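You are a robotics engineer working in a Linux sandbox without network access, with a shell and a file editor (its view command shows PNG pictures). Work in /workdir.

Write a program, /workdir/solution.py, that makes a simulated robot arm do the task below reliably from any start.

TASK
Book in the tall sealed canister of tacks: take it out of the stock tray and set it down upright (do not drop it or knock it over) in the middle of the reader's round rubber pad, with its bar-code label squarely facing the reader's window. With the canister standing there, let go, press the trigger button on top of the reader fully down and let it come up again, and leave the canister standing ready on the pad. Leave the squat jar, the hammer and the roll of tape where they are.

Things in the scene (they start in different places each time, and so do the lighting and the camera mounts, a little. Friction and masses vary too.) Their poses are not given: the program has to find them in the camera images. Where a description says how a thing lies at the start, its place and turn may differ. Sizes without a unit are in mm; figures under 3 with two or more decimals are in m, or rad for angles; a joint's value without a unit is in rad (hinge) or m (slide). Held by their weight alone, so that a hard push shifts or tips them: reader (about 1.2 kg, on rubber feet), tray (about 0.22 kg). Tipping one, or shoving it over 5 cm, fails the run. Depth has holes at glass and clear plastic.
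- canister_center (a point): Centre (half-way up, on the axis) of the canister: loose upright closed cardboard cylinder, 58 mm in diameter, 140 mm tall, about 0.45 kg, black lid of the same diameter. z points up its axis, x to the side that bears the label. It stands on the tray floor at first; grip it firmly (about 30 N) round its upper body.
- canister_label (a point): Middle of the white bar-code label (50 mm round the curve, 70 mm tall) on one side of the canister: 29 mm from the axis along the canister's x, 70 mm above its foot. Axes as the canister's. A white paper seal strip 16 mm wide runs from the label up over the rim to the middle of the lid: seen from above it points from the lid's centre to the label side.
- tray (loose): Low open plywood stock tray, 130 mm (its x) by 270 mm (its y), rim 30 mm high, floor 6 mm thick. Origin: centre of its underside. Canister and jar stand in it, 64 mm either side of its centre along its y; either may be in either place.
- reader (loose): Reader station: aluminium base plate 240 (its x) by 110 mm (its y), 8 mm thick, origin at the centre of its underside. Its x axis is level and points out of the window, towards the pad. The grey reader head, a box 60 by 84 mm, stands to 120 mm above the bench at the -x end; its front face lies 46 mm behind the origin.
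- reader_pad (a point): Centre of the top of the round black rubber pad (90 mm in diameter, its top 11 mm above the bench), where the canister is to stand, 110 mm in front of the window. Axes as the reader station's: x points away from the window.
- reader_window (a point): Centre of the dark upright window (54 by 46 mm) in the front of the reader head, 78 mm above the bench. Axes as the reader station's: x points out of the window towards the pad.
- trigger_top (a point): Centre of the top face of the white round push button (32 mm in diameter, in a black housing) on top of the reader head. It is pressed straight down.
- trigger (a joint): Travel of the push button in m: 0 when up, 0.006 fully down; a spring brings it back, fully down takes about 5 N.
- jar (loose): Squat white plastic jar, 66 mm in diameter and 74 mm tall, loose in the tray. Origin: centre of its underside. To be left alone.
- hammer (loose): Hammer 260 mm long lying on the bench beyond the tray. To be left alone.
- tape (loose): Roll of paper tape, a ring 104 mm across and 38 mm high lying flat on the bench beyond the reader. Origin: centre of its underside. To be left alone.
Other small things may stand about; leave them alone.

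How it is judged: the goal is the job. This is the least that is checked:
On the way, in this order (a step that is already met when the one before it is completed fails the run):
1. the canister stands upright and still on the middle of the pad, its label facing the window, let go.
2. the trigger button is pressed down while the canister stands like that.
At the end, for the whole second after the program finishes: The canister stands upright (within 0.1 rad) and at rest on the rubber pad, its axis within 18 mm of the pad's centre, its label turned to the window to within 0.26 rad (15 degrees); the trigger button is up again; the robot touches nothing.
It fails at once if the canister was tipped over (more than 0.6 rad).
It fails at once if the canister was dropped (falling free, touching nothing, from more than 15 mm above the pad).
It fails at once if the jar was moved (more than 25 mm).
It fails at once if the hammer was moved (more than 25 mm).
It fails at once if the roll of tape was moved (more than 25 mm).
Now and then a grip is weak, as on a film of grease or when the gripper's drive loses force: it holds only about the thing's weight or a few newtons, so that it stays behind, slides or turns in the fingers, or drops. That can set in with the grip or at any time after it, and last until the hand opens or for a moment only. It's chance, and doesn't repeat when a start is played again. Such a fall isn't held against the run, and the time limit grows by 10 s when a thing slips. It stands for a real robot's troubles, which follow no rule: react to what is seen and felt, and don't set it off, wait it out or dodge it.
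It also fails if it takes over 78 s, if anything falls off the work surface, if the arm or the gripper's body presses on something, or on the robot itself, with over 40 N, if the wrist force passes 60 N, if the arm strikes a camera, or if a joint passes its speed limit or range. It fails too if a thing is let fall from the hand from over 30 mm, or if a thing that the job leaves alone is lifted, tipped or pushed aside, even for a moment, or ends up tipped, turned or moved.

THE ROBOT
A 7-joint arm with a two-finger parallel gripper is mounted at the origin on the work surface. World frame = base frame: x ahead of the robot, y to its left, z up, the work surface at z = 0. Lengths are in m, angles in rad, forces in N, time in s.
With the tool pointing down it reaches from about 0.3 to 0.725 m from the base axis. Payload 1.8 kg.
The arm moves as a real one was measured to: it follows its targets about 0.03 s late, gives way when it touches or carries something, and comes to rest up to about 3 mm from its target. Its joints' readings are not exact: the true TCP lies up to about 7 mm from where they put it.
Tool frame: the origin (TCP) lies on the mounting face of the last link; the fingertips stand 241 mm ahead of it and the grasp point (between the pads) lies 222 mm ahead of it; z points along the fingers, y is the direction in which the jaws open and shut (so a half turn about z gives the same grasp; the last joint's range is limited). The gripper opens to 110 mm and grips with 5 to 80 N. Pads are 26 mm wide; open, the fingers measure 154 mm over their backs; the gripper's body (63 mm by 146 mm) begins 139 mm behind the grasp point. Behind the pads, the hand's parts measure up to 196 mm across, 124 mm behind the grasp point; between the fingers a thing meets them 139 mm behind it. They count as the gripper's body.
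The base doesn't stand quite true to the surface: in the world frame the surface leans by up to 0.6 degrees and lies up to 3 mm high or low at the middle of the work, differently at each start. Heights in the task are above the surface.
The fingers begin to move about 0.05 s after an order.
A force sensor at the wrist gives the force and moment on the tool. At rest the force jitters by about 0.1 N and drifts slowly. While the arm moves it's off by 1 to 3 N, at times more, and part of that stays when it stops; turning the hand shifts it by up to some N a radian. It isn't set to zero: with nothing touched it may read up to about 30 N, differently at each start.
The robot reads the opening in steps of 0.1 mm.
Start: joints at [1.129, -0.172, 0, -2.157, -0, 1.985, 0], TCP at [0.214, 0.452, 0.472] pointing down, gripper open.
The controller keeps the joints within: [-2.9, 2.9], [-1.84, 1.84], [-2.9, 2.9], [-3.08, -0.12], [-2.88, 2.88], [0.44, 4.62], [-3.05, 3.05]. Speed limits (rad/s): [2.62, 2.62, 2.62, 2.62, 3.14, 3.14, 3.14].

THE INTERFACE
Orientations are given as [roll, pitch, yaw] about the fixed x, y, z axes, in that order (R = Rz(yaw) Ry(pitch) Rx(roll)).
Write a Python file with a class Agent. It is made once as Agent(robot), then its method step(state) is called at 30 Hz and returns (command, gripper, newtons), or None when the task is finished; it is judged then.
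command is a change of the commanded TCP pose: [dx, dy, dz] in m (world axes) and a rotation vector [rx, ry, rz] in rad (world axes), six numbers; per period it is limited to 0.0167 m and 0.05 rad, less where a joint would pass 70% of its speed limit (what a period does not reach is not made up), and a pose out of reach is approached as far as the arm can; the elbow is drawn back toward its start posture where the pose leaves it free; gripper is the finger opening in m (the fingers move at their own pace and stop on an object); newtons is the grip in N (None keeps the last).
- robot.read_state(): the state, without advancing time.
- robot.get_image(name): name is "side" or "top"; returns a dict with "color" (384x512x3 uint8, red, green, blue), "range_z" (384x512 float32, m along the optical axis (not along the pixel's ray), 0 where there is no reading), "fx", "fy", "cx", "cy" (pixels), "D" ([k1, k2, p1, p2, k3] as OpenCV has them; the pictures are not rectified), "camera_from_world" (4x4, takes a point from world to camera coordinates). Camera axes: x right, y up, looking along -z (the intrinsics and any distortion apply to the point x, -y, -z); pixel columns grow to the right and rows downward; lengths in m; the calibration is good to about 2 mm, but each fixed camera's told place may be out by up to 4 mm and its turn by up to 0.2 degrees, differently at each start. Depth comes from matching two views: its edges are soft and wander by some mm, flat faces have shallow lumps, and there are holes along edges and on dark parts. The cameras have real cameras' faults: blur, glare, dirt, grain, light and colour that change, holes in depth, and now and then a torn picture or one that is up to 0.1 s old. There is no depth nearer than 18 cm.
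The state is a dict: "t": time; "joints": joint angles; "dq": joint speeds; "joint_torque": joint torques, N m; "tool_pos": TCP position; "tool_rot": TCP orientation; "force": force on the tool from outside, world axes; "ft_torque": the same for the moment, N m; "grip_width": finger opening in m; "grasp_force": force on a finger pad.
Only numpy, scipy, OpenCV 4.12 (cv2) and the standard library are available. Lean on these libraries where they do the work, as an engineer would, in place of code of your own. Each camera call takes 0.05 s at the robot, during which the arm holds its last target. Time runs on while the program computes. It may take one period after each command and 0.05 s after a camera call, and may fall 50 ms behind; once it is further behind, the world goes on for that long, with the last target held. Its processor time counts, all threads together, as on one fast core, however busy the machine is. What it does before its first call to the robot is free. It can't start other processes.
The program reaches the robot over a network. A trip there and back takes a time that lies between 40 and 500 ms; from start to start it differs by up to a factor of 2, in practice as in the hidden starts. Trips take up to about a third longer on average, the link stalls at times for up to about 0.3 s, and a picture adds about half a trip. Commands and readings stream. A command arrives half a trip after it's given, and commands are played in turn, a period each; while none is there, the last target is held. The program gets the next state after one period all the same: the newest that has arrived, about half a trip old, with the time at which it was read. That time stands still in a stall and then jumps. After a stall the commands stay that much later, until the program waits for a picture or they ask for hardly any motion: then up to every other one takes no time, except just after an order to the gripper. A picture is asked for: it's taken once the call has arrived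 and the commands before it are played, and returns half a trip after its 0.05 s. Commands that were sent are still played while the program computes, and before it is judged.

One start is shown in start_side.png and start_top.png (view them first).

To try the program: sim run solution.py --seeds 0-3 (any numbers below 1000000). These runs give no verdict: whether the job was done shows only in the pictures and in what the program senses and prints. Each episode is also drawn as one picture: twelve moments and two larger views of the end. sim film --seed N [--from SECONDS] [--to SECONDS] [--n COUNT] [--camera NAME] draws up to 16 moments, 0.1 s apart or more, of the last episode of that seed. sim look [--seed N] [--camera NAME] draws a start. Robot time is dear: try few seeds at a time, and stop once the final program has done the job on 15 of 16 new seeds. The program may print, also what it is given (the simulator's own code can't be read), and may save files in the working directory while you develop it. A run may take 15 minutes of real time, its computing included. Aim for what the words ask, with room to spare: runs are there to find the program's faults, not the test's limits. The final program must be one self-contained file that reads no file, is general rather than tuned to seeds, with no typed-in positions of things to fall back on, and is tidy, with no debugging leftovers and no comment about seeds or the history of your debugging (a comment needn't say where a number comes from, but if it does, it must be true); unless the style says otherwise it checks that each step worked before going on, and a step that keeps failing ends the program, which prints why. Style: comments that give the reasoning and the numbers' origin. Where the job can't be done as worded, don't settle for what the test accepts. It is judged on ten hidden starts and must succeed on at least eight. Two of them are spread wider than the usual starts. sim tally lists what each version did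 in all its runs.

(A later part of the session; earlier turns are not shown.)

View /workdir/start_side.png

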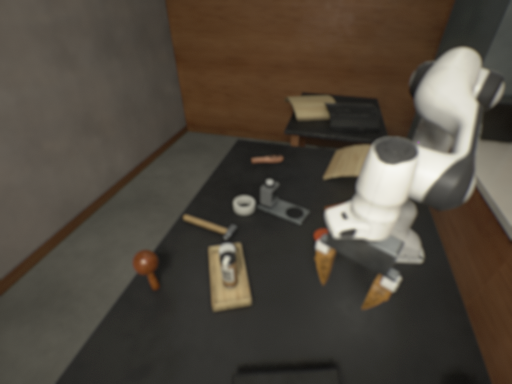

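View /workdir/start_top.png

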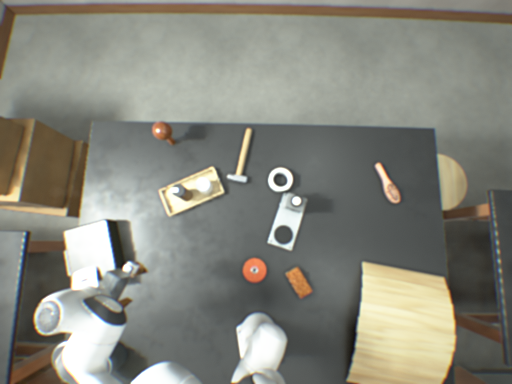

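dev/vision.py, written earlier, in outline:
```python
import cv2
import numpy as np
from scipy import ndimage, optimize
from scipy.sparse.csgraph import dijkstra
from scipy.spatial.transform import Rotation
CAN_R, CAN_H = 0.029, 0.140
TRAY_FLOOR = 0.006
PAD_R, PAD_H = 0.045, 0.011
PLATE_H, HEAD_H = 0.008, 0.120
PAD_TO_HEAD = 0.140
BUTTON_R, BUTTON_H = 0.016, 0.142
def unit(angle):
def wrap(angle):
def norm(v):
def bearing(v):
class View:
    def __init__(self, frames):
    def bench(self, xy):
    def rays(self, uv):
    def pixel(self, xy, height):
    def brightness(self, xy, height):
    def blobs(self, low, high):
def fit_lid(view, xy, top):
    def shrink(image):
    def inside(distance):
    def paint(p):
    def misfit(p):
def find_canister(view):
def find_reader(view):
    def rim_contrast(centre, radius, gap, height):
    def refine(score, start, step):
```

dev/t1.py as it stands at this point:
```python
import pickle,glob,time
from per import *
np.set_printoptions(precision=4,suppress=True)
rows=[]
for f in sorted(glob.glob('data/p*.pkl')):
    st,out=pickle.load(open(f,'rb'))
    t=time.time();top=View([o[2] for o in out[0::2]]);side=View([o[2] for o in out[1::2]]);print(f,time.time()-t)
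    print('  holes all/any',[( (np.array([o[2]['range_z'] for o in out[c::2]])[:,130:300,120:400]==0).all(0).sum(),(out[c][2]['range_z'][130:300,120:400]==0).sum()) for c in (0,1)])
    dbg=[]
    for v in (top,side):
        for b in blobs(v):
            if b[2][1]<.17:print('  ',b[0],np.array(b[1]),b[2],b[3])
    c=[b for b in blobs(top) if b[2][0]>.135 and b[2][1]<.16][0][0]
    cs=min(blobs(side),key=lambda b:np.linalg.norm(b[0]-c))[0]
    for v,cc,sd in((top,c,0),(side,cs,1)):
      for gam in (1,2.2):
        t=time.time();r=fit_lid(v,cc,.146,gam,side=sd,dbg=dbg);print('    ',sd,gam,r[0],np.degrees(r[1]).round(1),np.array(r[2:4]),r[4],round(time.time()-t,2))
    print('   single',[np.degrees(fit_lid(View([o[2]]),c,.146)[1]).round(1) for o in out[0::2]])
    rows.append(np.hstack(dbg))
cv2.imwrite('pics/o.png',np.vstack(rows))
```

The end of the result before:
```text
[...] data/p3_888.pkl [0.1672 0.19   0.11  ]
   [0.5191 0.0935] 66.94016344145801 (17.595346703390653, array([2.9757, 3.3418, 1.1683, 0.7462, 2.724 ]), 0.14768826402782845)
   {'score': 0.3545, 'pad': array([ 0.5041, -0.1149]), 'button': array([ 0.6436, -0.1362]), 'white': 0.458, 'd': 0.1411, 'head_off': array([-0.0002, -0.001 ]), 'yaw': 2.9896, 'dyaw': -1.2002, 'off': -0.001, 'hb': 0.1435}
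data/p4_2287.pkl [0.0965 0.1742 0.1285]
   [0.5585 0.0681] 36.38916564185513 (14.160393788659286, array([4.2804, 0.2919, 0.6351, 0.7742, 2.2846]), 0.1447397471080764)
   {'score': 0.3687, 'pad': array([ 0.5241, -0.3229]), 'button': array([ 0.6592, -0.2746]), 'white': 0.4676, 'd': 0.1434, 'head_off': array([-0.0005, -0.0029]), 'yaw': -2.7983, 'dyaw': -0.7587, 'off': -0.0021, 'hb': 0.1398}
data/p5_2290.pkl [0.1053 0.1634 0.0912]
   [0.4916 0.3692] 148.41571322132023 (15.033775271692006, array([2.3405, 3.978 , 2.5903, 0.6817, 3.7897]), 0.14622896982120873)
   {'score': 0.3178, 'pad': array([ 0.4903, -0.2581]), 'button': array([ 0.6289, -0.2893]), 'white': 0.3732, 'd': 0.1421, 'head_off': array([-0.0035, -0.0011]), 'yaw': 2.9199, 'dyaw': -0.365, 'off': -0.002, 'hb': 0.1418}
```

```bash
cd /workdir; cat > dev/motion1.py <<'E'

DT=1/30
def down(yaw): return Rotation.from_euler("xyz",[np.pi,0,yaw])
class Agent:
    def __init__(self, robot):
        self.robot=robot; self.script=self.job(); self.opening=0.11; self.newtons=30; self.log=[]; self.shots=[]; self.tag=''
    def step(self,state):
        self.s=state
        c=next(self.script,None)
        self.log.append((self.tag,state,self.pos.copy(),self.yaw))
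        if c is None:
            import pickle,os,time
            pickle.dump((self.log,self.shots),open('/workdir/data/r_%.3f.pkl'%self.log[0][1]['force'][0],'wb'));print('r_%.3f.pkl'%self.log[0][1]['force'][0])
            return None
        return c,self.opening,self.newtons
    def look(self,n,cam='top'):
        fr=[self.robot.get_image(cam) for _ in range(n)]; self.shots.append((self.tag,cam,fr,self.s)); return View(fr)
    def send(self,pos,yaw):
        c=np.r_[pos-self.pos,0,0,yaw-self.yaw]; self.pos=np.array(pos); self.yaw=yaw; return c
    def wait(self,n):
        for _ in range(n): yield np.zeros(6)
    def move(self,pos,yaw=None,v=.3):
        yaw=self.yaw if yaw is None else yaw
        p0,y0=self.pos,self.yaw
        d=norm(pos-p0); T=max(1.5*d/v,1.5*abs(yaw-y0)/1.2,np.sqrt(6*d/1.2),.2); n=int(T/DT)+1
        for s in np.arange(1,n+1)/n:
            s=s*s*(3-2*s); yield self.send(p0+s*(pos-p0),y0+s*(yaw-y0))
    def settle(self):
        yield from self.wait(18)
        print(self.tag,round(self.s['t'],1),'err',((self.s['tool_pos']-self.pos)*1e3).round(1),round(wrap(self.s['tool_rot'][2]-self.yaw),3),self.s['tool_rot'][:2].round(3),'F',self.s['force'].round(2),self.s['ft_torque'].round(3),self.s['grip_width'],round(self.s['grasp_force'],1))
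    def touch(self,zmin,F,v):
        f0=self.s['force'][2]
        while self.pos[2]>zmin and self.s['force'][2]-f0<F:
            yield self.send(self.pos-[0,0,v*DT],self.yaw)
    def job(self):
        self.pos=self.s['tool_pos'].copy(); self.yaw=self.s['tool_rot'][2]
        self.tag='start';v=self.look(4); c,a,_,_,top=find_canister(v); r=find_reader(v); self.look(2,'side')
        at=lambda xy,h:np.r_[xy,v.bench(xy)+h+.222]
        turn=wrap(r['yaw']+np.pi-a)
        yp=min((np.pi/2+k*np.pi for k in(-1,0)),key=lambda y:max(abs(y-bearing(r['pad'])),abs(y-turn-bearing(c))))
        self.tag='hover';yield from self.move(at(c,.2),yp-turn); yield from self.settle()
        self.tag='down';yield from self.move(at(c,.101),v=.15); yield from self.settle()
        self.tag='grip';self.opening=0; yield from self.wait(20); yield from self.settle()
        self.tag='lift';yield from self.move(at(c,.101+.09),v=.12); yield from self.settle(); self.look(2,'side')
        self.tag='carry';yield from self.move(at(r['pad'],.101+.09),yp,v=.2); yield from self.settle();self.look(2,'side');self.look(1)
        self.tag='lower';yield from self.move(at(r['pad'],.106+.015),v=.1); yield from self.settle();self.look(2,'side')
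        self.tag='touch';yield from self.touch(at(r['pad'],.095)[2],6,.01); yield from self.settle()
        self.tag='open';self.opening=.11; yield from self.wait(10); yield from self.settle()
        self.tag='up';yield from self.move(at(r['pad'],.23),v=.2)
        b=bearing(r['pad'])-.55; park=at(.48*unit(b),.25)
        self.tag='park';self.opening=0;yield from self.move(park,b); yield from self.settle()
        w=self.look(3); c2=find_canister(w);self.look(2,'side')
        print('placed',((c2[0]-r['pad'])*1e3).round(1),np.degrees(wrap(c2[1]-r['yaw']-np.pi)).round(1),c2[2:])
        self.tag='bhover';yield from self.move(at(r['button'],.142+.019+.05),wrap(r['yaw']+np.pi)); yield from self.move(at(r['button'],.142+.019+.015));yield from self.settle();self.look(2,'side');self.look(2)
        self.tag='press';yield from self.touch(at(r['button'],.142+.019-.02)[2],11,.008); yield from self.settle();self.look(1,'side')
        self.tag='rel';yield from self.move(self.pos+[0,0,.015],v=.015);yield from self.move(self.pos+[0,0,.06]); yield from self.settle()
E
cat dev/vision.py dev/motion1.py > dev/a1.py; sim run dev/a1.py --seeds 0-2; ls pics data
```

```text
seed 0: ran (37.79 s, 0.45 s of it while the program computed)
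  peaks (forces smoothed over 0.04 s; joint_speed as a share of its limit): {'wrist_N': 14.36, 'joint_speed': 0.41}
  printed:
    hover 4.4 err [ 0.2  0.3 -0.7] 0.002 [-3.14e+00 -1.00e-03] F [  6.56  11.75 -19.97] [ 0.232 -0.315 -0.101] 0.11005000000000001 0.0
    down 6.0 err [-0.   0.6 -0.2] 0.0 [-3.14e+00  1.00e-03] F [  6.77  11.67 -19.74] [ 0.239 -0.325 -0.102] 0.11005000000000001 0.0
    grip 7.3 err [ 0.1  0.3 -0.4] 0.002 [-3.139e+00  2.000e-03] F [  7.24  11.61 -20.05] [ 0.206 -0.442 -0.094] 0.055380000000000006 30.0
    lift 9.0 err [0.1 0.4 0.2] 0.002 [-3.14e+00 -1.00e-03] F [  6.75  11.64 -19.86] [ 0.215 -0.313 -0.098] 0.00042600000000000005 0.0
    carry 13.7 err [-0.6  1.4  0.6] -0.0 [ 3.141e+00 -1.000e-03] F [  6.08   8.92 -19.81] [ 0.351 -0.138  0.104] 0.00042600000000000005 0.0
    lower 16.0 err [0.2 1.  0.2] -0.0 [ 3.14e+00 -2.00e-03] F [  6.21   9.02 -19.82] [ 0.344 -0.152  0.096] 0.00042600000000000005 0.0
    touch 19.8 err [0.2 1.  0.9] -0.0 [ 3.139e+00 -1.000e-03] F [  6.05   9.13 -19.83] [ 0.341 -0.162  0.097] 0.00042600000000000005 0.0
    open 20.7 err [0.2 1.  0.9] -0.0 [ 3.139e+00 -1.000e-03] F [  6.12   9.03 -19.76] [ 0.342 -0.153  0.094] 0.11005000000000001 0.0
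    park 23.7 err [0.7 1.4 0.5] -0.0 [ 3.139e+00 -2.000e-03] F [  6.48   9.22 -20.01] [ 0.298 -0.141  0.061] 0.00042600000000000005 0.0
    placed [190.4 433.4] 124.3 (np.float64(21.338393344287493), array([1.95169941, 2.90657083, 2.42717787, 0.69411239, 1.98303533]), np.float64(0.14595266602787016))
    bhover 28.2 err [-0.1  0.9  0.7] 0.002 [-3.141e+00 -1.000e-03] F [  6.85  11.25 -20.35] [ 0.212 -0.248 -0.075] 0.00042600000000000005 0.0
    press 33.2 err [-0.4  0.9  8.3] 0.002 [-3.141  0.   ] F [ 4.75 12.52 -5.49] [ 0.69   0.593 -0.076] 0.00042600000000000005 7.1
    rel 36.4 err [-0.1  0.6 -0.2] 0.001 [-3.141e+00  3.000e-03] F [  7.25  11.3  -19.84] [ 0.2   -0.276 -0.078] 0.00042600000000000005 0.0
    r_6.080.pkl
seed 1: ran (34.16 s, 0.46 s of it while the program computed)
  peaks (forces smoothed over 0.04 s; joint_speed as a share of its limit): {'wrist_N': 14.4, 'joint_speed': 0.34}
  printed:
    hover 4.5 err [-0.6  0.3  0.7] -0.0 [3.139 0.   ] F [  0.77 -11.28  -5.1 ] [-0.021  0.055 -0.189] 0.11005000000000001 0.0
    down 6.1 err [-0.   0.7  0.1] -0.0 [3.139e+00 1.000e-03] F [  0.78 -11.3   -5.07] [-0.012  0.041 -0.178] 0.11005000000000001 0.0
    grip 7.3 err [ 0.  -0.6 -0.2] -0.0 [3.139e+00 2.000e-03] F [  1.48 -13.09  -5.22] [-0.675 -0.112 -0.183] 0.055948000000000005 29.8
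    lift 9.1 err [-0.4  0.4 -2.5] 0.002 [-3.139e+00  2.000e-03] F [  0.74 -11.16 -10.46] [-0.035  0.051 -0.176] 0.055948000000000005 29.8
    carry 12.7 err [-0.9  1.5 -2.3] -0.0 [3.137 0.   ] F [ 0.08 -9.96 -9.83] [-0.009 -0.155  0.055] 0.055948000000000005 29.8
    lower 15.1 err [-0.4  1.3 -2.4] -0.0 [3.137 0.   ] F [  0.56  -9.71 -10.4 ] [ 0.022 -0.172  0.05 ] 0.055948000000000005 29.8
    touch 17.8 err [-0.5  1.3  2.8] -0.0 [3.137 0.   ] F [-2.14 -8.48 -0.43] [0.48  0.671 0.037] 0.055948000000000005 29.8
    open 18.7 err [0.3 0.9 0.5] -0.0 [ 3.139e+00 -1.000e-03] F [  0.38 -10.13  -4.93] [ 0.014 -0.14   0.06 ] 0.11005000000000001 0.0
    park 21.6 err [-0.1  1.   0.4] -0.0 [ 3.14e+00 -2.00e-03] F [-1.000e-02 -1.035e+01 -5.080e+00] [ 0.008 -0.056 -0.02 ] 0.00042600000000000005 0.0
    placed [-8.8  5.6] 8.1 (np.float64(17.819780035252975), array([-0.42422569, -4.2685195 ,  6.1768404 ,  1.38783427, -0.01112748]), np.float64(0.15265446424080584))
    bhover 25.6 err [-0.1  0.7  0.3] -0.0 [-3.141 -0.   ] F [  0.59 -11.01  -5.28] [-0.008  0.027 -0.145] 0.00042600000000000005 0.0
    press 29.7 err [-0.3  1.2  8.3] -0.0 [3.139e+00 1.000e-03] F [-1.65 -9.35  9.03] [ 0.598  0.868 -0.154] 0.00042600000000000005 7.0
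    rel 32.7 err [-0.   0.8 -0.3] -0.0 [3.139e+00 3.000e-03] F [  0.47 -11.27  -4.97] [-0.002  0.002 -0.155] 0.00042600000000000005 0.0
    r_1.805.pkl
seed 2: ran (39.49 s, 0.38 s of it while the program computed)
  peaks (forces smoothed over 0.04 s; joint_speed as a share of its limit): {'wrist_N': 15.37, 'joint_speed': 0.29}
  printed:
    hover 5.0 err [ 0.4  0.2 -0.6] 0.002 [-3.139e+00  1.000e-03] F [ -1.15  -4.63 -17.23] [ 0.252 -0.282  0.054] 0.11005000000000001 0.0
    down 6.6 err [ 0.2  0.5 -0. ] 0.002 [-3.14e+00  2.00e-03] F [ -0.97  -4.88 -16.82] [ 0.262 -0.275  0.039] 0.11005000000000001 0.0
    grip 7.9 err [ 0.1  0.2 -0.2] 0.002 [-3.141e+00  3.000e-03] F [ -1.26  -5.16 -16.95] [ 0.192 -0.288  0.029] 0.055806 30.0
    lift 9.6 err [ 0.   0.5 -3. ] 0.002 [-3.141e+00  3.000e-03] F [ -1.02  -4.61 -22.84] [ 0.265 -0.315  0.036] 0.055806 30.0
    carry 14.5 err [-0.4  0.9 -3.6] 0.002 [-3.141e+00  3.000e-03] F [ -1.3   -4.26 -23.08] [-0.035 -0.406  0.083] 0.055806 30.0
    lower 17.1 err [-0.1  1.  -3.6] 0.002 [3.139 0.004] F [ -1.2   -4.31 -22.85] [-0.021 -0.423  0.074] 0.055806 30.0
    touch 20.4 err [-0.5  0.8  3.9] 0.002 [3.139 0.005] F [-4.01 -3.05 -9.75] [0.512 0.519 0.109] 0.055806 30.0
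    open 21.3 err [ 0.3  0.7 -0.1] 0.002 [-3.141e+00  3.000e-03] F [ -1.22  -3.89 -16.98] [-0.008 -0.386  0.051] 0.11005000000000001 0.0
    park 24.5 err [1.  0.9 0.3] 0.002 [ 3.139e+00 -1.000e-03] F [ -0.79  -4.78 -16.63] [ 0.155 -0.358  0.059] 0.00042600000000000005 0.0
    placed [-0.9  4.6] -0.8 (np.float64(22.810512499234047), array([-0.55684993, -4.41062117,  0.32330107,  1.20135509, -0.60506534]), np.float64(0.1509553252208755))
    bhover 29.6 err [-0.   0.6  0.2] -0.0 [3.14e+00 2.00e-03] F [ -0.6   -4.51 -16.72] [ 0.301  0.018 -0.029] 0.00042600000000000005 0.0
    press 34.9 err [-0.4  0.8  8.9] -0.0 [3.141e+00 2.000e-03] F [-3.32 -3.72 -2.05] [ 0.685  0.988 -0.033] 0.00042600000000000005 7.5
    rel 38.0 err [ 0.   0.6 -0.3] -0.0 [3.141e+00 3.000e-03] F [ -0.68  -4.75 -16.66] [ 0.297  0.013 -0.031] 0.00042600000000000005 0.0
    r_-0.453.pkl
seed 0 drawn, picture: /workdir/pics/film_9_0.png
seed 1 drawn, picture: /workdir/pics/film_9_1.png
seed 2 drawn, picture: /workdir/pics/film_9_2.png
3 run
data:
p0_883.pkl
p1_886.pkl
p2_885.pkl
p3_888.pkl
p4_2287.pkl
p5_2290.pkl
r_-0.453.pkl
r_1.805.pkl
r_6.080.pkl

pics:
S.png
T.png
film_9_0.png
film_9_1.png
film_9_2.png
o.png
z0a.png
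z0b.png
z1.png
```

View /workdir/pics/film_9_1.png

```bash
cd /workdir; cat > dev/pl.py <<'E'
import pickle,sys,numpy as np
np.set_printoptions(precision=2,suppress=True,linewidth=200)
log,shots=pickle.load(open('data/'+sys.argv[1],'rb'))[:2]
k=int(sys.argv[3]) if len(sys.argv)>3 else 2
f0=None
for i,(tag,s,p,y) in enumerate(log):
    if tag in sys.argv[2].split(',') and i%k==0:
        if f0 is None:f0=s['force'];m0=s['ft_torque']
        print(tag,'%.2f cmd %.1f z %.1f'%(s['t'],p[2]*1e3,s['tool_pos'][2]*1e3),s['force']-f0,s['ft_torque']-m0,'%.1f %.1f'%(s['grip_width']*1e3,s['grasp_force']))
E
python3 dev/pl.py r_6.080.pkl grip,lift 2; python3 dev/pl.py r_1.805.pkl grip,lift,carry,lower,touch,open 4;python3 dev/pl.py r_1.805.pkl press,rel 3
```

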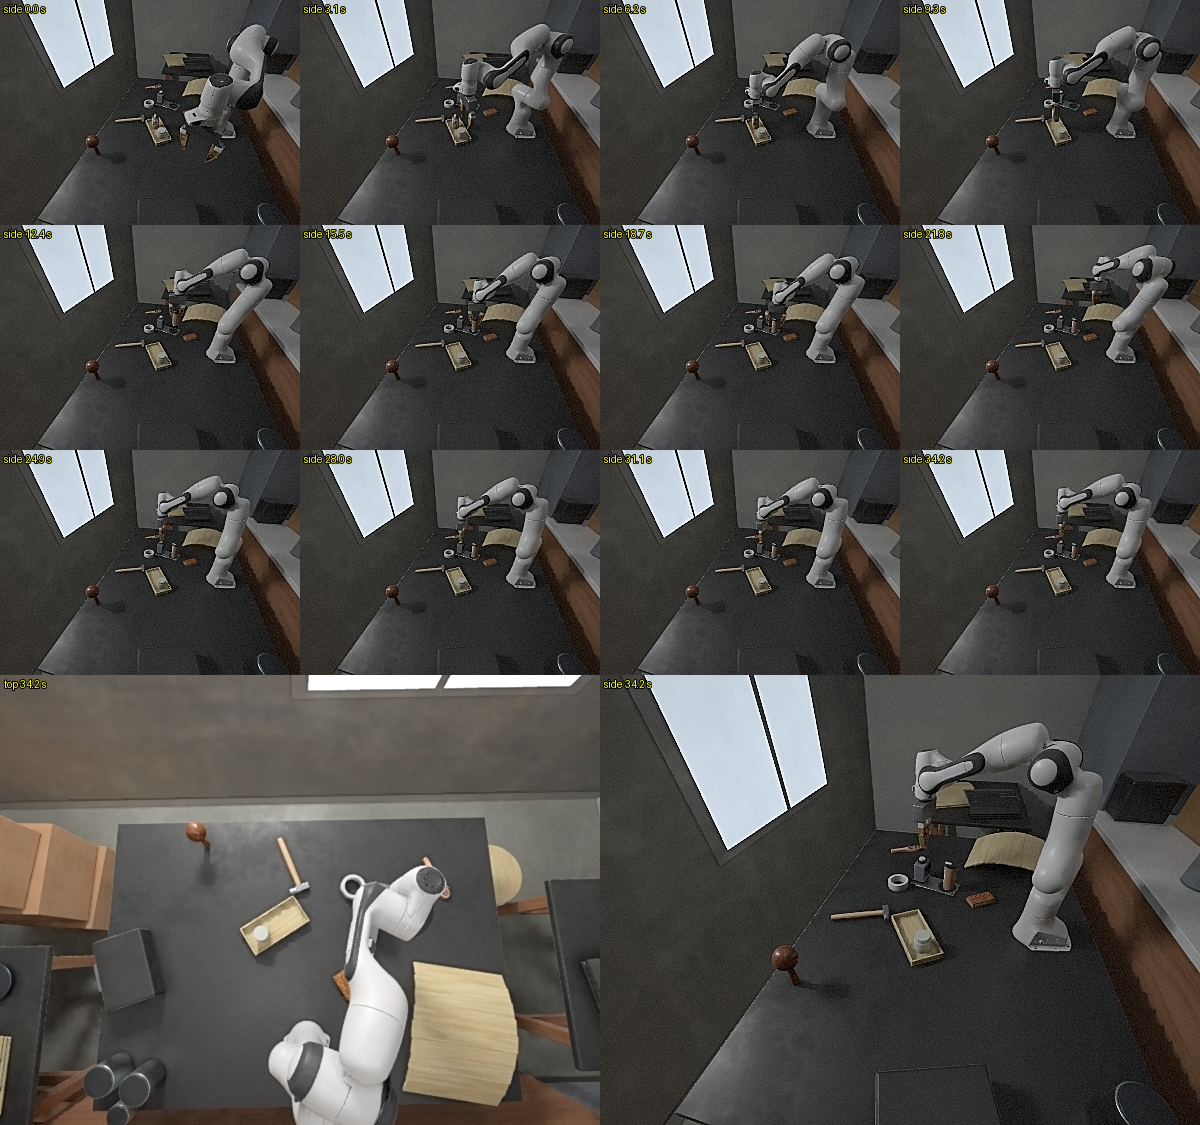

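```text
grip 6.01 cmd 325.4 z 325.3 [0. 0. 0.] [0. 0. 0.] 110.1 0.0
grip 6.08 cmd 325.4 z 325.2 [ 0.06  0.01 -0.26] [-0.03  0.    0.01] 110.1 0.0
grip 6.15 cmd 325.4 z 325.2 [ 0.07 -0.17 -0.27] [-0.03  0.01  0.  ] 110.1 0.0
grip 6.22 cmd 325.4 z 325.1 [-0.04 -0.31 -0.18] [-0.  0. -0.] 108.3 0.0
grip 6.28 cmd 325.4 z 325.1 [-0.25 -0.11 -0.33] [-0.01 -0.    0.01] 90.2 0.0
grip 6.35 cmd 325.4 z 325.0 [ 0.06 -0.06 -0.06] [-0.02 -0.02 -0.01] 64.5 0.0
grip 6.41 cmd 325.4 z 325.0 [ 0.49 -0.04 -0.62] [-0.03 -0.12  0.02] 55.7 30.0
grip 6.48 cmd 325.4 z 325.0 [ 0.3  -0.06 -0.35] [-0.01 -0.11  0.  ] 55.7 30.0
grip 6.54 cmd 325.4 z 325.0 [ 0.33 -0.09 -0.35] [-0.03 -0.11  0.01] 55.7 30.0
grip 6.62 cmd 325.4 z 325.0 [ 0.4   0.02 -0.28] [-0.02 -0.1   0.01] 55.4 30.0
grip 6.68 cmd 325.4 z 325.0 [ 0.54 -0.22 -0.41] [-0.01 -0.1   0.02] 55.4 30.0
grip 6.73 cmd 325.4 z 325.0 [ 0.48 -0.18 -0.24] [-0.02 -0.1   0.02] 55.4 30.0
grip 6.82 cmd 325.4 z 325.0 [ 0.48 -0.1  -0.46] [-0.02 -0.11  0.  ] 55.4 30.0
grip 6.88 cmd 325.4 z 325.0 [ 0.3  -0.13 -0.39] [-0.03 -0.1  -0.  ] 55.4 30.0
grip 6.95 cmd 325.4 z 325.0 [ 0.33 -0.07 -0.24] [-0.01 -0.1  -0.01] 55.4 30.0
grip 7.02 cmd 325.4 z 325.0 [ 0.32 -0.1  -0.36] [-0.02 -0.12 -0.  ] 55.4 30.0
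grip 7.08 cmd 325.4 z 325.1 [ 0.42 -0.13 -0.35] [-0.03 -0.11  0.  ] 55.4 30.0
grip 7.15 cmd 325.4 z 325.0 [ 0.3  -0.16 -0.45] [-0.03 -0.11  0.02] 55.4 30.0
grip 7.21 cmd 325.4 z 325.1 [ 0.26 -0.18 -0.34] [-0.04 -0.11 -0.  ] 55.4 30.0
lift 7.28 cmd 325.7 z 325.1 [ 0.47 -0.06 -0.3 ] [-0.03 -0.12  0.01] 55.4 30.0
lift 7.34 cmd 327.4 z 325.1 [ 0.38 -0.22 -0.35] [-0.02 -0.11  0.01] 55.4 30.0
lift 7.42 cmd 330.7 z 325.1 [ 0.24 -0.11 -0.46] [-0.05 -0.1   0.01] 55.4 30.0
lift 7.48 cmd 335.3 z 325.1 [ 0.59  0.03 -1.79] [-0.01 -0.18 -0.01] 55.4 30.0
lift 7.54 cmd 341.0 z 325.3 [ 0.34  0.24 -3.33] [-0.03 -0.03  0.  ] 55.4 30.0
lift 7.62 cmd 347.6 z 327.0 [-0.16 -0.19 -4.38] [-0.03  0.03 -0.01] 55.4 30.0
lift 7.68 cmd 354.8 z 331.3 [-1.08 -0.22 -3.77] [-0.01  0.04 -0.01] 55.4 30.0
lift 7.75 cmd 362.5 z 338.1 [-0.88  0.1  -3.04] [-0.02  0.01  0.  ] 55.4 30.0
lift 7.82 cmd 370.4 z 346.1 [ 0.56  0.76 -4.15] [-0.04 -0.07  0.  ] 55.2 30.6
lift 7.88 cmd 378.3 z 354.0 [ 0.23  0.45 -1.7 ] [-0.05 -0.03 -0.  ] 55.4 30.0
lift 7.95 cmd 386.0 z 361.7 [-0.34  0.02 -2.21] [-0.05  0.   -0.01] 55.2 30.0
lift 8.02 cmd 393.3 z 369.5 [-0.37 -0.95 -2.92] [-0.06 -0.03 -0.01] 54.8 30.0
lift 8.08 cmd 399.8 z 377.4 [ 0.22  0.34 -2.11] [-0.07 -0.03 -0.01] 54.2 30.0
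lift 8.15 cmd 405.6 z 385.4 [-0.84 -0.9  -1.9 ] [-0.05 -0.08  0.  ] 52.8 30.1
lift 8.22 cmd 410.2 z 393.3 [-0.35  0.83  2.91] [ 0.09 -0.05 -0.01] 40.5 1.8
lift 8.28 cmd 413.4 z 401.2 [0.71 0.17 0.15] [ 0.   -0.    0.01] 9.9 0.0
lift 8.35 cmd 415.2 z 407.1 [-0.95 -1.09  1.11] [-0.02  0.04  0.  ] 2.4 0.0
lift 8.42 cmd 415.4 z 411.3 [-0.45 -0.19  0.66] [-0.03  0.04  0.  ] 0.6 0.0
lift 8.48 cmd 415.4 z 414.1 [-0.15 -0.31  0.68] [-0.02 -0.01  0.  ] 0.4 0.0
lift 8.55 cmd 415.4 z 415.5 [ 0.11 -0.19  0.12] [-0.01 -0.01 -0.  ] 0.4 0.0
lift 8.62 cmd 415.4 z 415.7 [-0.12 -0.43 -0.37] [-0.02  0.03 -0.01] 0.4 0.0
lift 8.68 cmd 415.4 z 415.7 [-0.08 -0.05 -0.28] [-0.03  0.02 -0.01] 0.4 0.0
lift 8.75 cmd 415.4 z 415.7 [-0.03 -0.03 -0.26] [-0.01  0.02 -0.01] 0.4 0.0
lift 8.82 cmd 415.4 z 415.7 [-0.15  0.02 -0.46] [-0.02 -0.01  0.  ] 0.4 0.0
lift 8.88 cmd 415.4 z 415.7 [-0.08 -0.08 -0.4 ] [-0.02  0.01 -0.01] 0.4 0.0
lift 8.95 cmd 415.4 z 415.7 [-0.22 -0.02 -0.22] [-0.02  0.01  0.02] 0.4 0.0
grip 6.10 cmd 320.3 z 320.4 [0. 0. 0.] [0. 0. 0.] 110.1 0.0
grip 6.23 cmd 320.3 z 320.4 [ 0.1   0.05 -0.28] [0.   0.01 0.01] 110.1 0.0
grip 6.37 cmd 320.3 z 320.4 [-0.12 -0.15 -0.35] [0.01 0.01 0.02] 71.1 0.0
grip 6.49 cmd 320.3 z 320.0 [-0.53 -4.06  6.29] [-1.34 -0.02  0.03] 55.9 29.9
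grip 6.63 cmd 320.3 z 320.2 [ 0.84 -1.6  -1.06] [-0.56 -0.17  0.01] 55.9 29.8
grip 6.76 cmd 320.3 z 320.2 [ 0.69 -1.44 -0.94] [-0.5  -0.14  0.03] 55.9 29.8
grip 6.90 cmd 320.3 z 320.2 [ 0.69 -1.68 -0.89] [-0.58 -0.17  0.02] 55.9 29.8
grip 7.03 cmd 320.3 z 320.2 [ 0.6 -1.7 -0.6] [-0.63 -0.14  0.02] 55.9 29.8
grip 7.17 cmd 320.3 z 320.1 [ 0.76 -1.86 -0.57] [-0.63 -0.15 -0.  ] 55.9 29.8
grip 7.30 cmd 320.3 z 320.1 [ 0.68 -1.95 -0.53] [-0.67 -0.15  0.02] 55.9 29.8
lift 7.43 cmd 323.8 z 320.1 [ 0.87 -1.88 -0.11] [-0.67 -0.16  0.01] 55.9 29.8
lift 7.57 cmd 332.9 z 320.3 [ 0.41 -1.16 -4.51] [-0.31 -0.11  0.01] 55.9 29.8
lift 7.69 cmd 346.1 z 322.8 [-0.24 -0.5  -7.39] [0.06 0.08 0.02] 55.9 29.8
lift 7.83 cmd 361.4 z 337.1 [-0.82  0.8  -4.76] [-0.01 -0.03  0.02] 55.9 29.8
lift 7.97 cmd 377.1 z 353.7 [ 0.81  0.36 -5.03] [-0.04  0.02  0.01] 55.9 29.8
lift 8.10 cmd 391.6 z 368.5 [-0.71  0.4  -5.39] [0.   0.01 0.02] 55.9 29.8
lift 8.23 cmd 402.9 z 383.9 [-0.13  0.57 -6.18] [-0.02  0.    0.02] 55.9 29.8
lift 8.37 cmd 409.4 z 397.2 [-0.33 -0.02 -4.37] [-0.03  0.02 -0.01] 55.9 29.8
lift 8.49 cmd 410.3 z 405.1 [ 0.48  0.28 -5.37] [0.   0.01 0.02] 55.9 29.8
lift 8.63 cmd 410.3 z 408.0 [ 0.28  0.14 -5.25] [-0.   -0.07  0.02] 55.9 29.8
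lift 8.76 cmd 410.3 z 407.8 [ 0.15 -0.03 -5.58] [-0.01  0.03  0.02] 55.9 29.8
lift 8.90 cmd 410.3 z 407.8 [ 0.08  0.   -5.54] [0.   0.01 0.  ] 55.9 29.8
lift 9.03 cmd 410.3 z 407.8 [ 0.25 -0.19 -5.6 ] [-0.02  0.    0.01] 55.9 29.8
carry 9.57 cmd 410.3 z 407.8 [ 0.09 -0.06 -5.49] [-0.01  0.01  0.01] 55.9 29.8
carry 9.72 cmd 410.3 z 407.7 [ 0.33  0.6  -5.13] [ 0.13 -0.02  0.03] 55.9 29.8
carry 9.85 cmd 410.3 z 406.9 [ 0.66  0.45 -5.19] [ 0.13 -0.07  0.02] 55.9 29.8
carry 9.97 cmd 410.3 z 407.2 [-0.26  0.64 -6.54] [ 0.09 -0.04  0.02] 55.9 29.8
carry 10.12 cmd 410.3 z 407.9 [ 0.53 -0.24 -4.38] [ 0.02 -0.02  0.02] 55.9 29.8
carry 10.25 cmd 410.4 z 407.7 [ 0.74  0.93 -4.35] [ 0.14 -0.06  0.03] 55.9 29.8
carry 10.38 cmd 410.4 z 407.8 [ 0.85  0.02 -5.35] [ 0.05 -0.07  0.04] 55.9 29.8
carry 10.52 cmd 410.4 z 408.1 [ 0.55 -1.42 -6.3 ] [ 0.08 -0.05  0.04] 55.9 29.8
carry 10.65 cmd 410.4 z 408.0 [ 0.22  0.3  -6.44] [ 0.09 -0.07  0.06] 55.9 29.8
carry 10.78 cmd 410.4 z 408.0 [-0.33  3.27 -6.31] [ 0.07 -0.08  0.06] 55.9 29.8
carry 10.92 cmd 410.4 z 408.0 [ 0.39  1.58 -4.12] [ 0.07 -0.09  0.09] 55.9 29.8
carry 11.05 cmd 410.4 z 408.0 [-2.14  0.64 -3.8 ] [ 0.05 -0.11  0.11] 55.9 29.8
carry 11.18 cmd 410.4 z 408.0 [-1.11  1.25 -4.82] [ 0.05 -0.1   0.13] 55.9 29.8
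carry 11.32 cmd 410.4 z 407.9 [-0.96  4.16 -5.03] [ 0.02 -0.12  0.15] 55.9 29.8
carry 11.45 cmd 410.4 z 407.9 [-0.36  0.1  -6.43] [ 0.   -0.15  0.16] 55.9 29.8
carry 11.58 cmd 410.4 z 407.8 [-1.74  1.29 -5.5 ] [-0.01 -0.15  0.19] 55.9 29.8
carry 11.72 cmd 410.4 z 408.2 [-0.51 -0.65 -4.99] [ 0.01 -0.12  0.22] 55.9 29.8
carry 11.83 cmd 410.4 z 408.2 [-0.55  1.03 -4.03] [-0.02 -0.16  0.23] 55.9 29.8
carry 11.97 cmd 410.4 z 407.9 [-0.09 -0.91 -5.01] [-0.04 -0.17  0.24] 55.9 29.8
carry 12.12 cmd 410.4 z 408.0 [-0.28  1.46 -6.11] [-0.06 -0.16  0.24] 55.9 29.8
carry 12.25 cmd 410.4 z 408.1 [-0.8   1.16 -5.39] [-0.08 -0.15  0.27] 55.9 29.8
carry 12.38 cmd 410.4 z 408.1 [-0.31  1.34 -5.67] [ 0.04 -0.21  0.26] 55.9 29.8
carry 12.52 cmd 410.4 z 408.2 [-0.6   1.75 -4.92] [ 0.09 -0.22  0.26] 55.9 29.8
carry 12.65 cmd 410.4 z 408.2 [-0.55  1.44 -5.1 ] [ 0.01 -0.17  0.26] 55.9 29.8
lower 13.43 cmd 409.6 z 408.2 [-0.44  1.47 -5.48] [ 0.03 -0.2   0.25] 55.9 29.8
lower 13.56 cmd 404.0 z 408.1 [-0.58  1.48 -5.05] [ 0.04 -0.2   0.27] 55.9 29.8
lower 13.69 cmd 394.2 z 405.8 [-0.07  1.02 -4.58] [ 0.03 -0.24  0.26] 55.9 29.8
lower 13.82 cmd 381.9 z 397.0 [ 0.46  0.28 -5.77] [ 0.04 -0.2   0.25] 55.9 29.8
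lower 13.96 cmd 368.9 z 383.5 [-0.82  2.32 -5.05] [ 0.04 -0.21  0.26] 55.9 29.8
lower 14.09 cmd 356.7 z 370.8 [-0.07  1.52 -4.91] [ 0.04 -0.22  0.26] 55.9 29.8
lower 14.22 cmd 346.9 z 357.9 [-0.94  1.21 -4.07] [ 0.05 -0.18  0.26] 55.9 29.8
lower 14.36 cmd 341.2 z 346.9 [-1.    1.35 -5.75] [ 0.04 -0.21  0.26] 55.9 29.8
lower 14.49 cmd 340.4 z 340.3 [-0.54  1.9  -6.26] [ 0.03 -0.22  0.26] 55.9 29.8
lower 14.62 cmd 340.4 z 337.9 [-0.42  1.63 -6.2 ] [ 0.04 -0.22  0.25] 55.9 29.8
lower 14.76 cmd 340.4 z 338.0 [-0.39  1.69 -5.6 ] [ 0.04 -0.21  0.26] 55.9 29.8
lower 14.89 cmd 340.4 z 338.0 [-0.24  1.46 -5.61] [ 0.05 -0.23  0.27] 55.9 29.8
lower 15.03 cmd 340.4 z 338.0 [-0.34  1.31 -5.5 ] [ 0.04 -0.21  0.25] 55.9 29.8
touch 15.53 cmd 339.1 z 338.1 [-0.38  1.48 -5.56] [ 0.04 -0.2   0.25] 55.9 29.8
touch 15.71 cmd 337.8 z 338.1 [-0.58  1.54 -5.56] [ 0.05 -0.21  0.25] 55.9 29.8
touch 15.84 cmd 336.4 z 337.6 [-0.49  1.24 -5.35] [ 0.04 -0.2   0.26] 55.9 29.8
touch 15.97 cmd 335.1 z 335.9 [-0.48  1.2  -5.44] [ 0.05 -0.19  0.24] 55.9 29.8
touch 16.11 cmd 333.8 z 334.4 [-0.86  0.87 -5.62] [ 0.04 -0.2   0.25] 55.9 29.8
touch 16.24 cmd 332.4 z 333.3 [-0.62  1.71 -5.3 ] [ 0.03 -0.2   0.25] 55.9 29.8
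touch 16.38 cmd 331.1 z 331.9 [-0.53  1.33 -5.13] [ 0.02 -0.21  0.25] 55.9 29.8
touch 16.51 cmd 329.8 z 330.5 [-0.77  1.08 -5.68] [ 0.03 -0.2   0.25] 55.9 29.8
touch 16.64 cmd 328.4 z 329.3 [-0.23  1.28 -5.21] [ 0.04 -0.23  0.26] 55.9 29.8
touch 16.77 cmd 327.1 z 327.9 [-0.43  1.28 -5.41] [ 0.05 -0.2   0.26] 55.9 29.8
touch 16.90 cmd 325.8 z 326.7 [-0.26  1.31 -5.47] [ 0.03 -0.2   0.26] 55.9 29.8
touch 17.04 cmd 324.4 z 326.4 [-1.71  1.8  -1.6 ] [0.26 0.18 0.24] 55.9 29.8
touch 17.17 cmd 323.4 z 326.3 [-2.13  2.07  0.68] [0.33 0.33 0.26] 55.9 29.8
touch 17.31 cmd 323.4 z 326.2 [-2.77  2.72  3.72] [0.48 0.59 0.24] 55.9 29.8
touch 17.44 cmd 323.4 z 326.2 [-2.93  2.73  4.38] [0.52 0.64 0.25] 55.9 29.8
touch 17.57 cmd 323.4 z 326.2 [-3.02  2.72  4.34] [0.5  0.63 0.24] 55.9 29.8
touch 17.71 cmd 323.4 z 326.2 [-2.96  2.68  4.27] [0.52 0.64 0.24] 55.9 29.8
open 17.84 cmd 323.4 z 326.2 [-2.98  2.82  4.3 ] [0.5  0.65 0.24] 55.9 29.8
open 17.98 cmd 323.4 z 326.2 [-2.93  2.7   4.41] [0.49 0.64 0.22] 55.9 29.8
open 18.11 cmd 323.4 z 324.8 [ 0.13  1.54 -0.31] [ 0.01 -0.23  0.25] 91.6 0.0
open 18.23 cmd 323.4 z 323.9 [-0.34  1.24  0.22] [ 0.03 -0.2   0.26] 108.6 0.0
open 18.38 cmd 323.4 z 323.9 [-0.22  1.14  0.12] [ 0.03 -0.18  0.26] 109.9 0.0
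open 18.51 cmd 323.4 z 323.9 [-0.38  1.18 -0.03] [ 0.02 -0.18  0.25] 110.1 0.0
open 18.64 cmd 323.4 z 323.9 [-0.22  1.18 -0.07] [ 0.04 -0.19  0.26] 110.1 0.0
press 25.57 cmd 393.7 z 394.2 [0. 0. 0.] [0. 0. 0.] 0.4 0.0
press 26.51 cmd 392.9 z 394.2 [-0.01  0.09  0.13] [ 0.01 -0.01 -0.01] 0.4 0.0
press 26.61 cmd 392.1 z 394.2 [ 0.03  0.01 -0.03] [ 0.01  0.   -0.01] 0.4 0.0
press 26.71 cmd 391.3 z 393.6 [-0.32 -0.16  0.42] [ 0.02 -0.02  0.01] 0.4 0.0
press 26.80 cmd 390.5 z 392.8 [-0.32 -0.29  0.41] [ 0.02 -0.01 -0.  ] 0.4 0.0
press 26.80 cmd 389.7 z 392.8 [-0.32 -0.29  0.41] [ 0.02 -0.01 -0.  ] 0.4 0.0
press 27.01 cmd 388.9 z 391.6 [0.01 0.01 0.16] [ 0.01 -0.02 -0.01] 0.4 0.0
press 27.09 cmd 388.1 z 391.5 [-0.04 -0.02  0.31] [ 0.01 -0.02 -0.  ] 0.4 0.0
press 27.20 cmd 387.3 z 390.7 [ 0.06 -0.18  0.41] [ 0.01 -0.01  0.01] 0.4 0.0
press 27.31 cmd 386.5 z 389.5 [ 0.   -0.26  0.19] [ 0.   -0.02 -0.03] 0.4 0.0
press 27.41 cmd 385.7 z 388.7 [0.03 0.04 0.26] [ 0.02 -0.01 -0.02] 0.4 0.0
press 27.51 cmd 384.9 z 388.1 [ 0.06 -0.08  1.19] [0.06 0.   0.  ] 0.4 0.5
press 27.61 cmd 384.1 z 387.9 [-0.09  0.17  1.63] [ 0.08  0.06 -0.02] 0.4 0.7
press 27.71 cmd 383.3 z 387.5 [-0.1   0.15  2.  ] [ 0.08  0.03 -0.01] 0.4 0.8
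press 27.80 cmd 382.5 z 386.7 [-0.51  0.05  2.12] [ 0.1   0.06 -0.01] 0.4 1.0
press 27.90 cmd 381.7 z 386.0 [-0.24  0.3   2.47] [ 0.14  0.08 -0.02] 0.4 1.2
press 28.00 cmd 380.9 z 385.5 [-0.31  0.31  3.02] [0.18 0.08 0.  ] 0.4 1.3
press 28.10 cmd 380.1 z 385.0 [0.01 0.63 3.46] [ 0.18  0.1  -0.01] 0.4 1.5
press 28.21 cmd 379.3 z 384.2 [-0.24  0.74  3.73] [ 0.19  0.12 -0.01] 0.4 1.7
press 28.31 cmd 378.5 z 383.6 [-0.37  0.59  3.92] [ 0.22  0.13 -0.  ] 0.4 1.9
press 28.41 cmd 377.7 z 383.0 [-0.26  0.41  4.21] [ 0.25  0.18 -0.  ] 0.4 2.0
press 28.51 cmd 376.9 z 382.4 [-0.1   0.46  5.  ] [0.24 0.18 0.  ] 0.4 2.2
press 28.60 cmd 376.1 z 381.8 [-0.53  0.29  5.09] [ 0.25  0.2  -0.01] 0.4 2.3
press 28.71 cmd 375.3 z 381.4 [-1.12  0.82  6.53] [0.35 0.41 0.01] 0.4 3.2
press 28.79 cmd 374.5 z 381.4 [-0.88  0.85  7.19] [0.33 0.35 0.  ] 0.4 3.4
press 28.90 cmd 373.7 z 381.2 [-1.21  1.04  8.59] [0.4  0.46 0.01] 0.4 4.2
press 29.00 cmd 372.9 z 381.1 [-1.34  1.16  9.86] [ 0.43  0.53 -0.01] 0.4 4.8
press 29.11 cmd 372.3 z 381.0 [-1.66  1.31 11.08] [ 0.49  0.63 -0.  ] 0.4 5.5
press 29.19 cmd 372.3 z 380.9 [-1.91  1.49 12.03] [ 0.52  0.69 -0.01] 0.4 6.0
press 29.31 cmd 372.3 z 380.7 [-2.19  1.43 13.69] [0.58 0.78 0.  ] 0.4 6.7
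press 29.41 cmd 372.3 z 380.7 [-2.42  1.73 14.2 ] [ 0.61  0.82 -0.02] 0.4 7.0
press 29.51 cmd 372.3 z 380.7 [-2.26  1.69 14.27] [0.59 0.82 0.  ] 0.4 7.0
press 29.60 cmd 372.3 z 380.7 [-2.31  1.62 14.36] [ 0.6   0.85 -0.  ] 0.4 7.0
rel 29.71 cmd 372.4 z 380.7 [-2.24  1.65 14.32] [ 0.61  0.84 -0.01] 0.4 7.0
rel 30.13 cmd 372.7 z 380.7 [-2.26  1.63 14.12] [ 0.6   0.83 -0.03] 0.4 7.0
rel 30.24 cmd 373.3 z 380.6 [-2.33  1.81 14.16] [0.59 0.83 0.  ] 0.4 7.0
rel 30.34 cmd 374.2 z 380.6 [-2.37  1.81 14.23] [ 0.59  0.83 -0.01] 0.4 7.0
rel 30.44 cmd 375.3 z 380.7 [-2.17  1.65 14.14] [0.6  0.83 0.01] 0.4 6.9
rel 30.54 cmd 376.5 z 380.8 [-2.27  1.63 12.54] [0.6  0.84 0.01] 0.4 6.2
rel 30.64 cmd 377.9 z 381.0 [-2.38  1.64 11.08] [ 0.61  0.86 -0.01] 0.4 5.4
rel 30.73 cmd 379.4 z 381.2 [-2.41  1.75  9.36] [ 0.59  0.82 -0.  ] 0.4 4.6
rel 30.84 cmd 380.8 z 381.4 [-1.77  1.39  6.99] [ 0.51  0.65 -0.01] 0.4 3.4
rel 30.94 cmd 382.2 z 381.7 [-1.34  1.11  4.6 ] [ 0.41  0.53 -0.  ] 0.4 2.4
rel 31.04 cmd 383.6 z 382.3 [-1.59  1.1   4.33] [ 0.42  0.53 -0.  ] 0.4 2.2
rel 31.14 cmd 384.8 z 383.7 [-1.46  0.95  3.5 ] [0.39 0.46 0.  ] 0.4 1.8
rel 31.24 cmd 385.8 z 384.9 [-1.29  1.06  3.45] [ 0.37  0.4  -0.  ] 0.4 1.5
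rel 31.34 cmd 386.6 z 385.6 [-1.33  0.84  2.85] [ 0.35  0.38 -0.01] 0.4 1.3
rel 31.44 cmd 387.2 z 386.3 [-1.08  0.77  2.7 ] [0.33 0.35 0.  ] 0.4 1.1
rel 31.54 cmd 387.3 z 387.0 [-0.83  0.78  1.99] [0.31 0.32 0.01] 0.4 0.9
rel 31.64 cmd 392.3 z 387.3 [-0.93  0.75  1.89] [ 0.3   0.31 -0.02] 0.4 0.8
rel 31.73 cmd 404.5 z 387.5 [-1.28  0.63  1.64] [ 0.29  0.3  -0.02] 0.4 0.8
rel 31.84 cmd 420.0 z 391.2 [ 0.06 -0.2  -1.55] [ 0.03  0.   -0.01] 0.4 0.0
rel 31.94 cmd 434.8 z 404.0 [-0.37  0.39 -1.79] [-0.   -0.05 -0.01] 0.4 0.0
rel 32.03 cmd 445.0 z 421.7 [-0.43 -0.66 -0.12] [ 0.02 -0.02 -0.02] 0.4 0.0
rel 32.14 cmd 447.3 z 440.1 [ 0.2  -0.22  0.4 ] [0.02 0.01 0.01] 0.4 0.0
rel 32.23 cmd 447.3 z 448.4 [-0.74 -0.43  1.82] [ 0.04  0.   -0.01] 0.4 0.0
rel 32.34 cmd 447.3 z 449.3 [-0.29 -0.04  0.96] [ 0.01  0.03 -0.  ] 0.4 0.0
rel 32.44 cmd 447.3 z 447.3 [ 0.04  0.27 -0.42] [-0.   -0.03 -0.01] 0.4 0.0
rel 32.54 cmd 447.3 z 447.0 [-0.03  0.18  0.54] [ 0.02 -0.01 -0.01] 0.4 0.0
rel 32.63 cmd 447.3 z 447.1 [-0.11 -0.12  0.31] [ 0.02 -0.02 -0.02] 0.4 0.0
rel 32.73 cmd 447.3 z 447.1 [-0.12 -0.26  0.31] [ 0.01 -0.03 -0.01] 0.4 0.0
```

```bash
cd /workdir; cat > dev/sh.py <<'E'
import pickle,sys
from vision import *
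rows=[]
for f in sys.argv[1:]:
    log,shots=pickle.load(open('data/'+f,'rb'))[:2]
    row=[]
    for tag,cam,fr,s in shots[2:]:
        v=View(fr);P=s['tool_pos']
        if tag=='park':P=[x[3] for x in shots if x[0]=='lower'][0]['tool_pos']
        u,w=v.pixel(P[:2],P[2]-.24).astype(int);n=32
        a=cv2.resize((v.color[w-n:w+n,u-n:u+n,::-1]*255).astype('u1'),(320,320),interpolation=cv2.INTER_CUBIC)
        cv2.putText(a,tag+cam,(3,15),0,.5,(0,255,255));row.append(a)
    row+=[a*0]*(10-len(row))
    rows+=[np.hstack(row[:5]),np.hstack(row[5:10])]
cv2.imwrite('pics/o.png',np.vstack(rows))
E
python3 dev/sh.py r_1.805.pkl r_-0.453.pkl
```

View /workdir/pics/o.png

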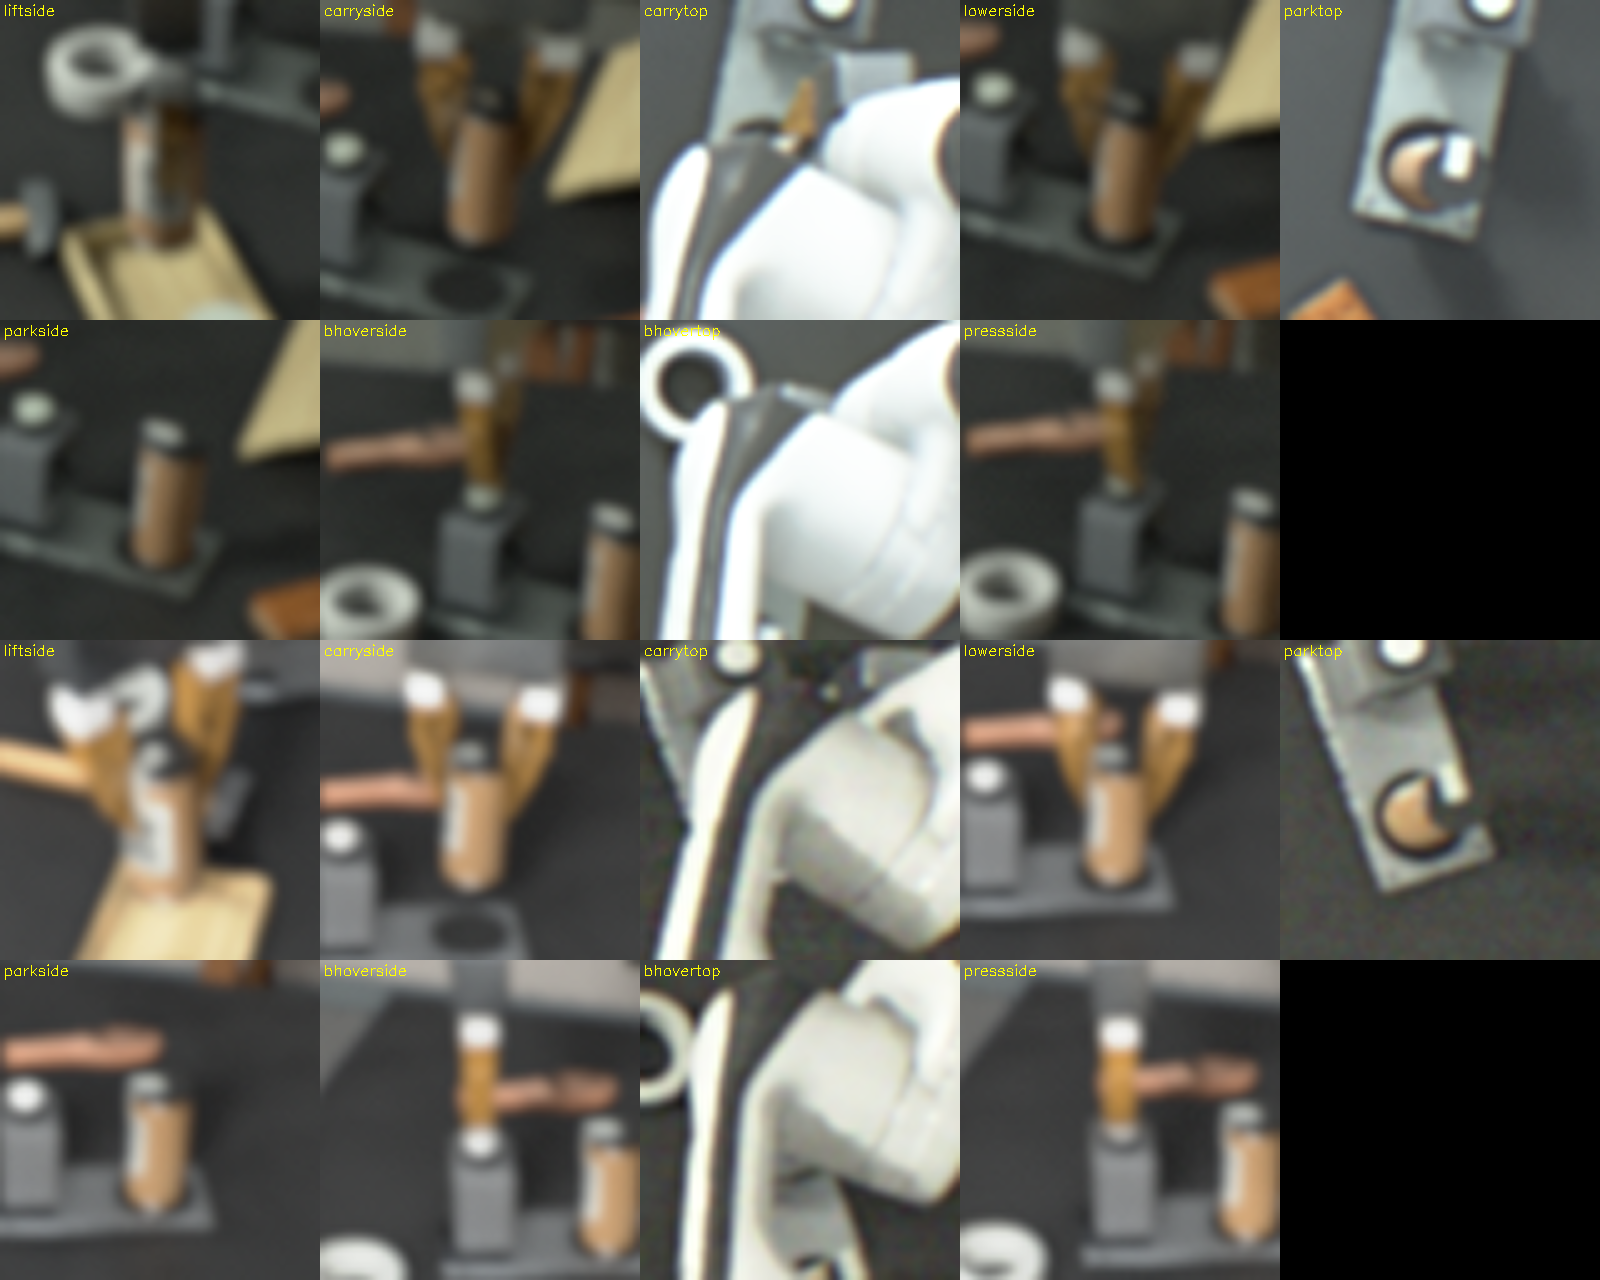

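```bash
cd /workdir; cat > dev/t3.py <<'E'
import pickle,sys
from vision import *
np.set_printoptions(precision=1,suppress=True)
for f in ['r_1.805.pkl','r_-0.453.pkl','r_6.080.pkl']:
    log,shots=pickle.load(open('data/'+f,'rb'))[:2]
    for tag,cam,fr,s in shots:
        if cam=='side' and tag in('lift','carry','lower'):
          for F in fr:
            v=View([F]);P=s['tool_pos'];foot=P[2]-.222-.095-v.bench(P[:2])
            e=v.eye[:2]-P[:2];e/=norm(e);q=v.xy-P[:2]
            m=(norm(q)<.045)&(q@e>.008)&(v.height>.035)&(v.height<foot+.08)
            hs=np.sort(v.height[m]-foot)*1e3
            print(f,tag,round(foot,3),m.sum(),hs[:14])
E
python3 dev/t3.py
```

```text
r_1.805.pkl lift 0.093 169 [-11.6  -8.1  -6.2  -1.9  -1.9   3.2   4.4   4.8   5.1   5.7   5.9   7.3
   7.5   8. ]
r_1.805.pkl lift 0.093 164 [-2.7  0.6  1.6  1.8  2.4  4.5  6.7  7.6  7.9  9.   9.4  9.9 12.4 13.5]
r_1.805.pkl carry 0.091 131 [-8.2 -7.6 -3.   0.9  2.4  4.5  8.3  9.5 10.6 11.1 12.8 13.  13.4 13.7]
r_1.805.pkl carry 0.091 117 [-1.3  4.9  5.4  6.1  6.8  8.5  9.9  9.9 11.2 11.8 13.2 14.2 14.9 17.5]
r_1.805.pkl lower 0.021 106 [14.2 14.9 15.1 15.1 20.1 20.1 20.2 21.3 21.9 22.5 23.8 23.9 24.2 26.1]
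r_1.805.pkl lower 0.021 112 [14.6 15.1 15.1 15.2 15.9 15.9 16.9 17.2 18.4 18.6 19.  19.1 19.4 19.4]
r_-0.453.pkl lift 0.093 174 [-13.6 -11.7  -4.4  -4.   -3.4  -2.1  -1.3   0.3   1.    1.8   2.7   2.9
   3.4   5. ]
r_-0.453.pkl lift 0.093 193 [-21.  -17.8 -13.6 -13.5  -7.2  -5.1  -2.5  -1.7  -1.1  -0.1   0.4   4.2
   4.4   4.8]
r_-0.453.pkl carry 0.092 108 [-11.3  -9.5  -8.3  -5.3  -3.4  -2.5   0.1   0.4   2.3   2.4   2.5   3.3
   3.5   9.5]
r_-0.453.pkl carry 0.092 120 [-11.3  -8.7  -8.1  -5.9  -0.1  -0.    2.7   5.6   7.2   7.7   8.3   8.3
   9.2   9.6]
r_-0.453.pkl lower 0.022 103 [13.1 13.1 15.5 16.1 16.4 16.6 17.5 17.9 18.2 18.8 19.  19.5 19.7 19.7]
r_-0.453.pkl lower 0.022 96 [12.9 13.3 13.6 15.8 16.5 16.6 16.7 16.8 18.  18.5 19.  20.7 21.2 21.5]
r_6.080.pkl lift 0.1 310 [-64.5 -64.4 -64.1 -63.2 -62.8 -62.6 -62.1 -62.1 -61.8 -61.5 -60.3 -60.3
 -59.8 -59.3]
r_6.080.pkl lift 0.1 306 [-63.2 -62.8 -62.7 -62.3 -62.2 -61.8 -61.5 -60.7 -60.6 -60.6 -60.2 -60.2
 -60.1 -59. ]
r_6.080.pkl carry 0.099 2 [79.2 79.5]
r_6.080.pkl carry 0.099 2 [78.5 79.2]
r_6.080.pkl lower 0.029 0 []
r_6.080.pkl lower 0.028 0 []
```

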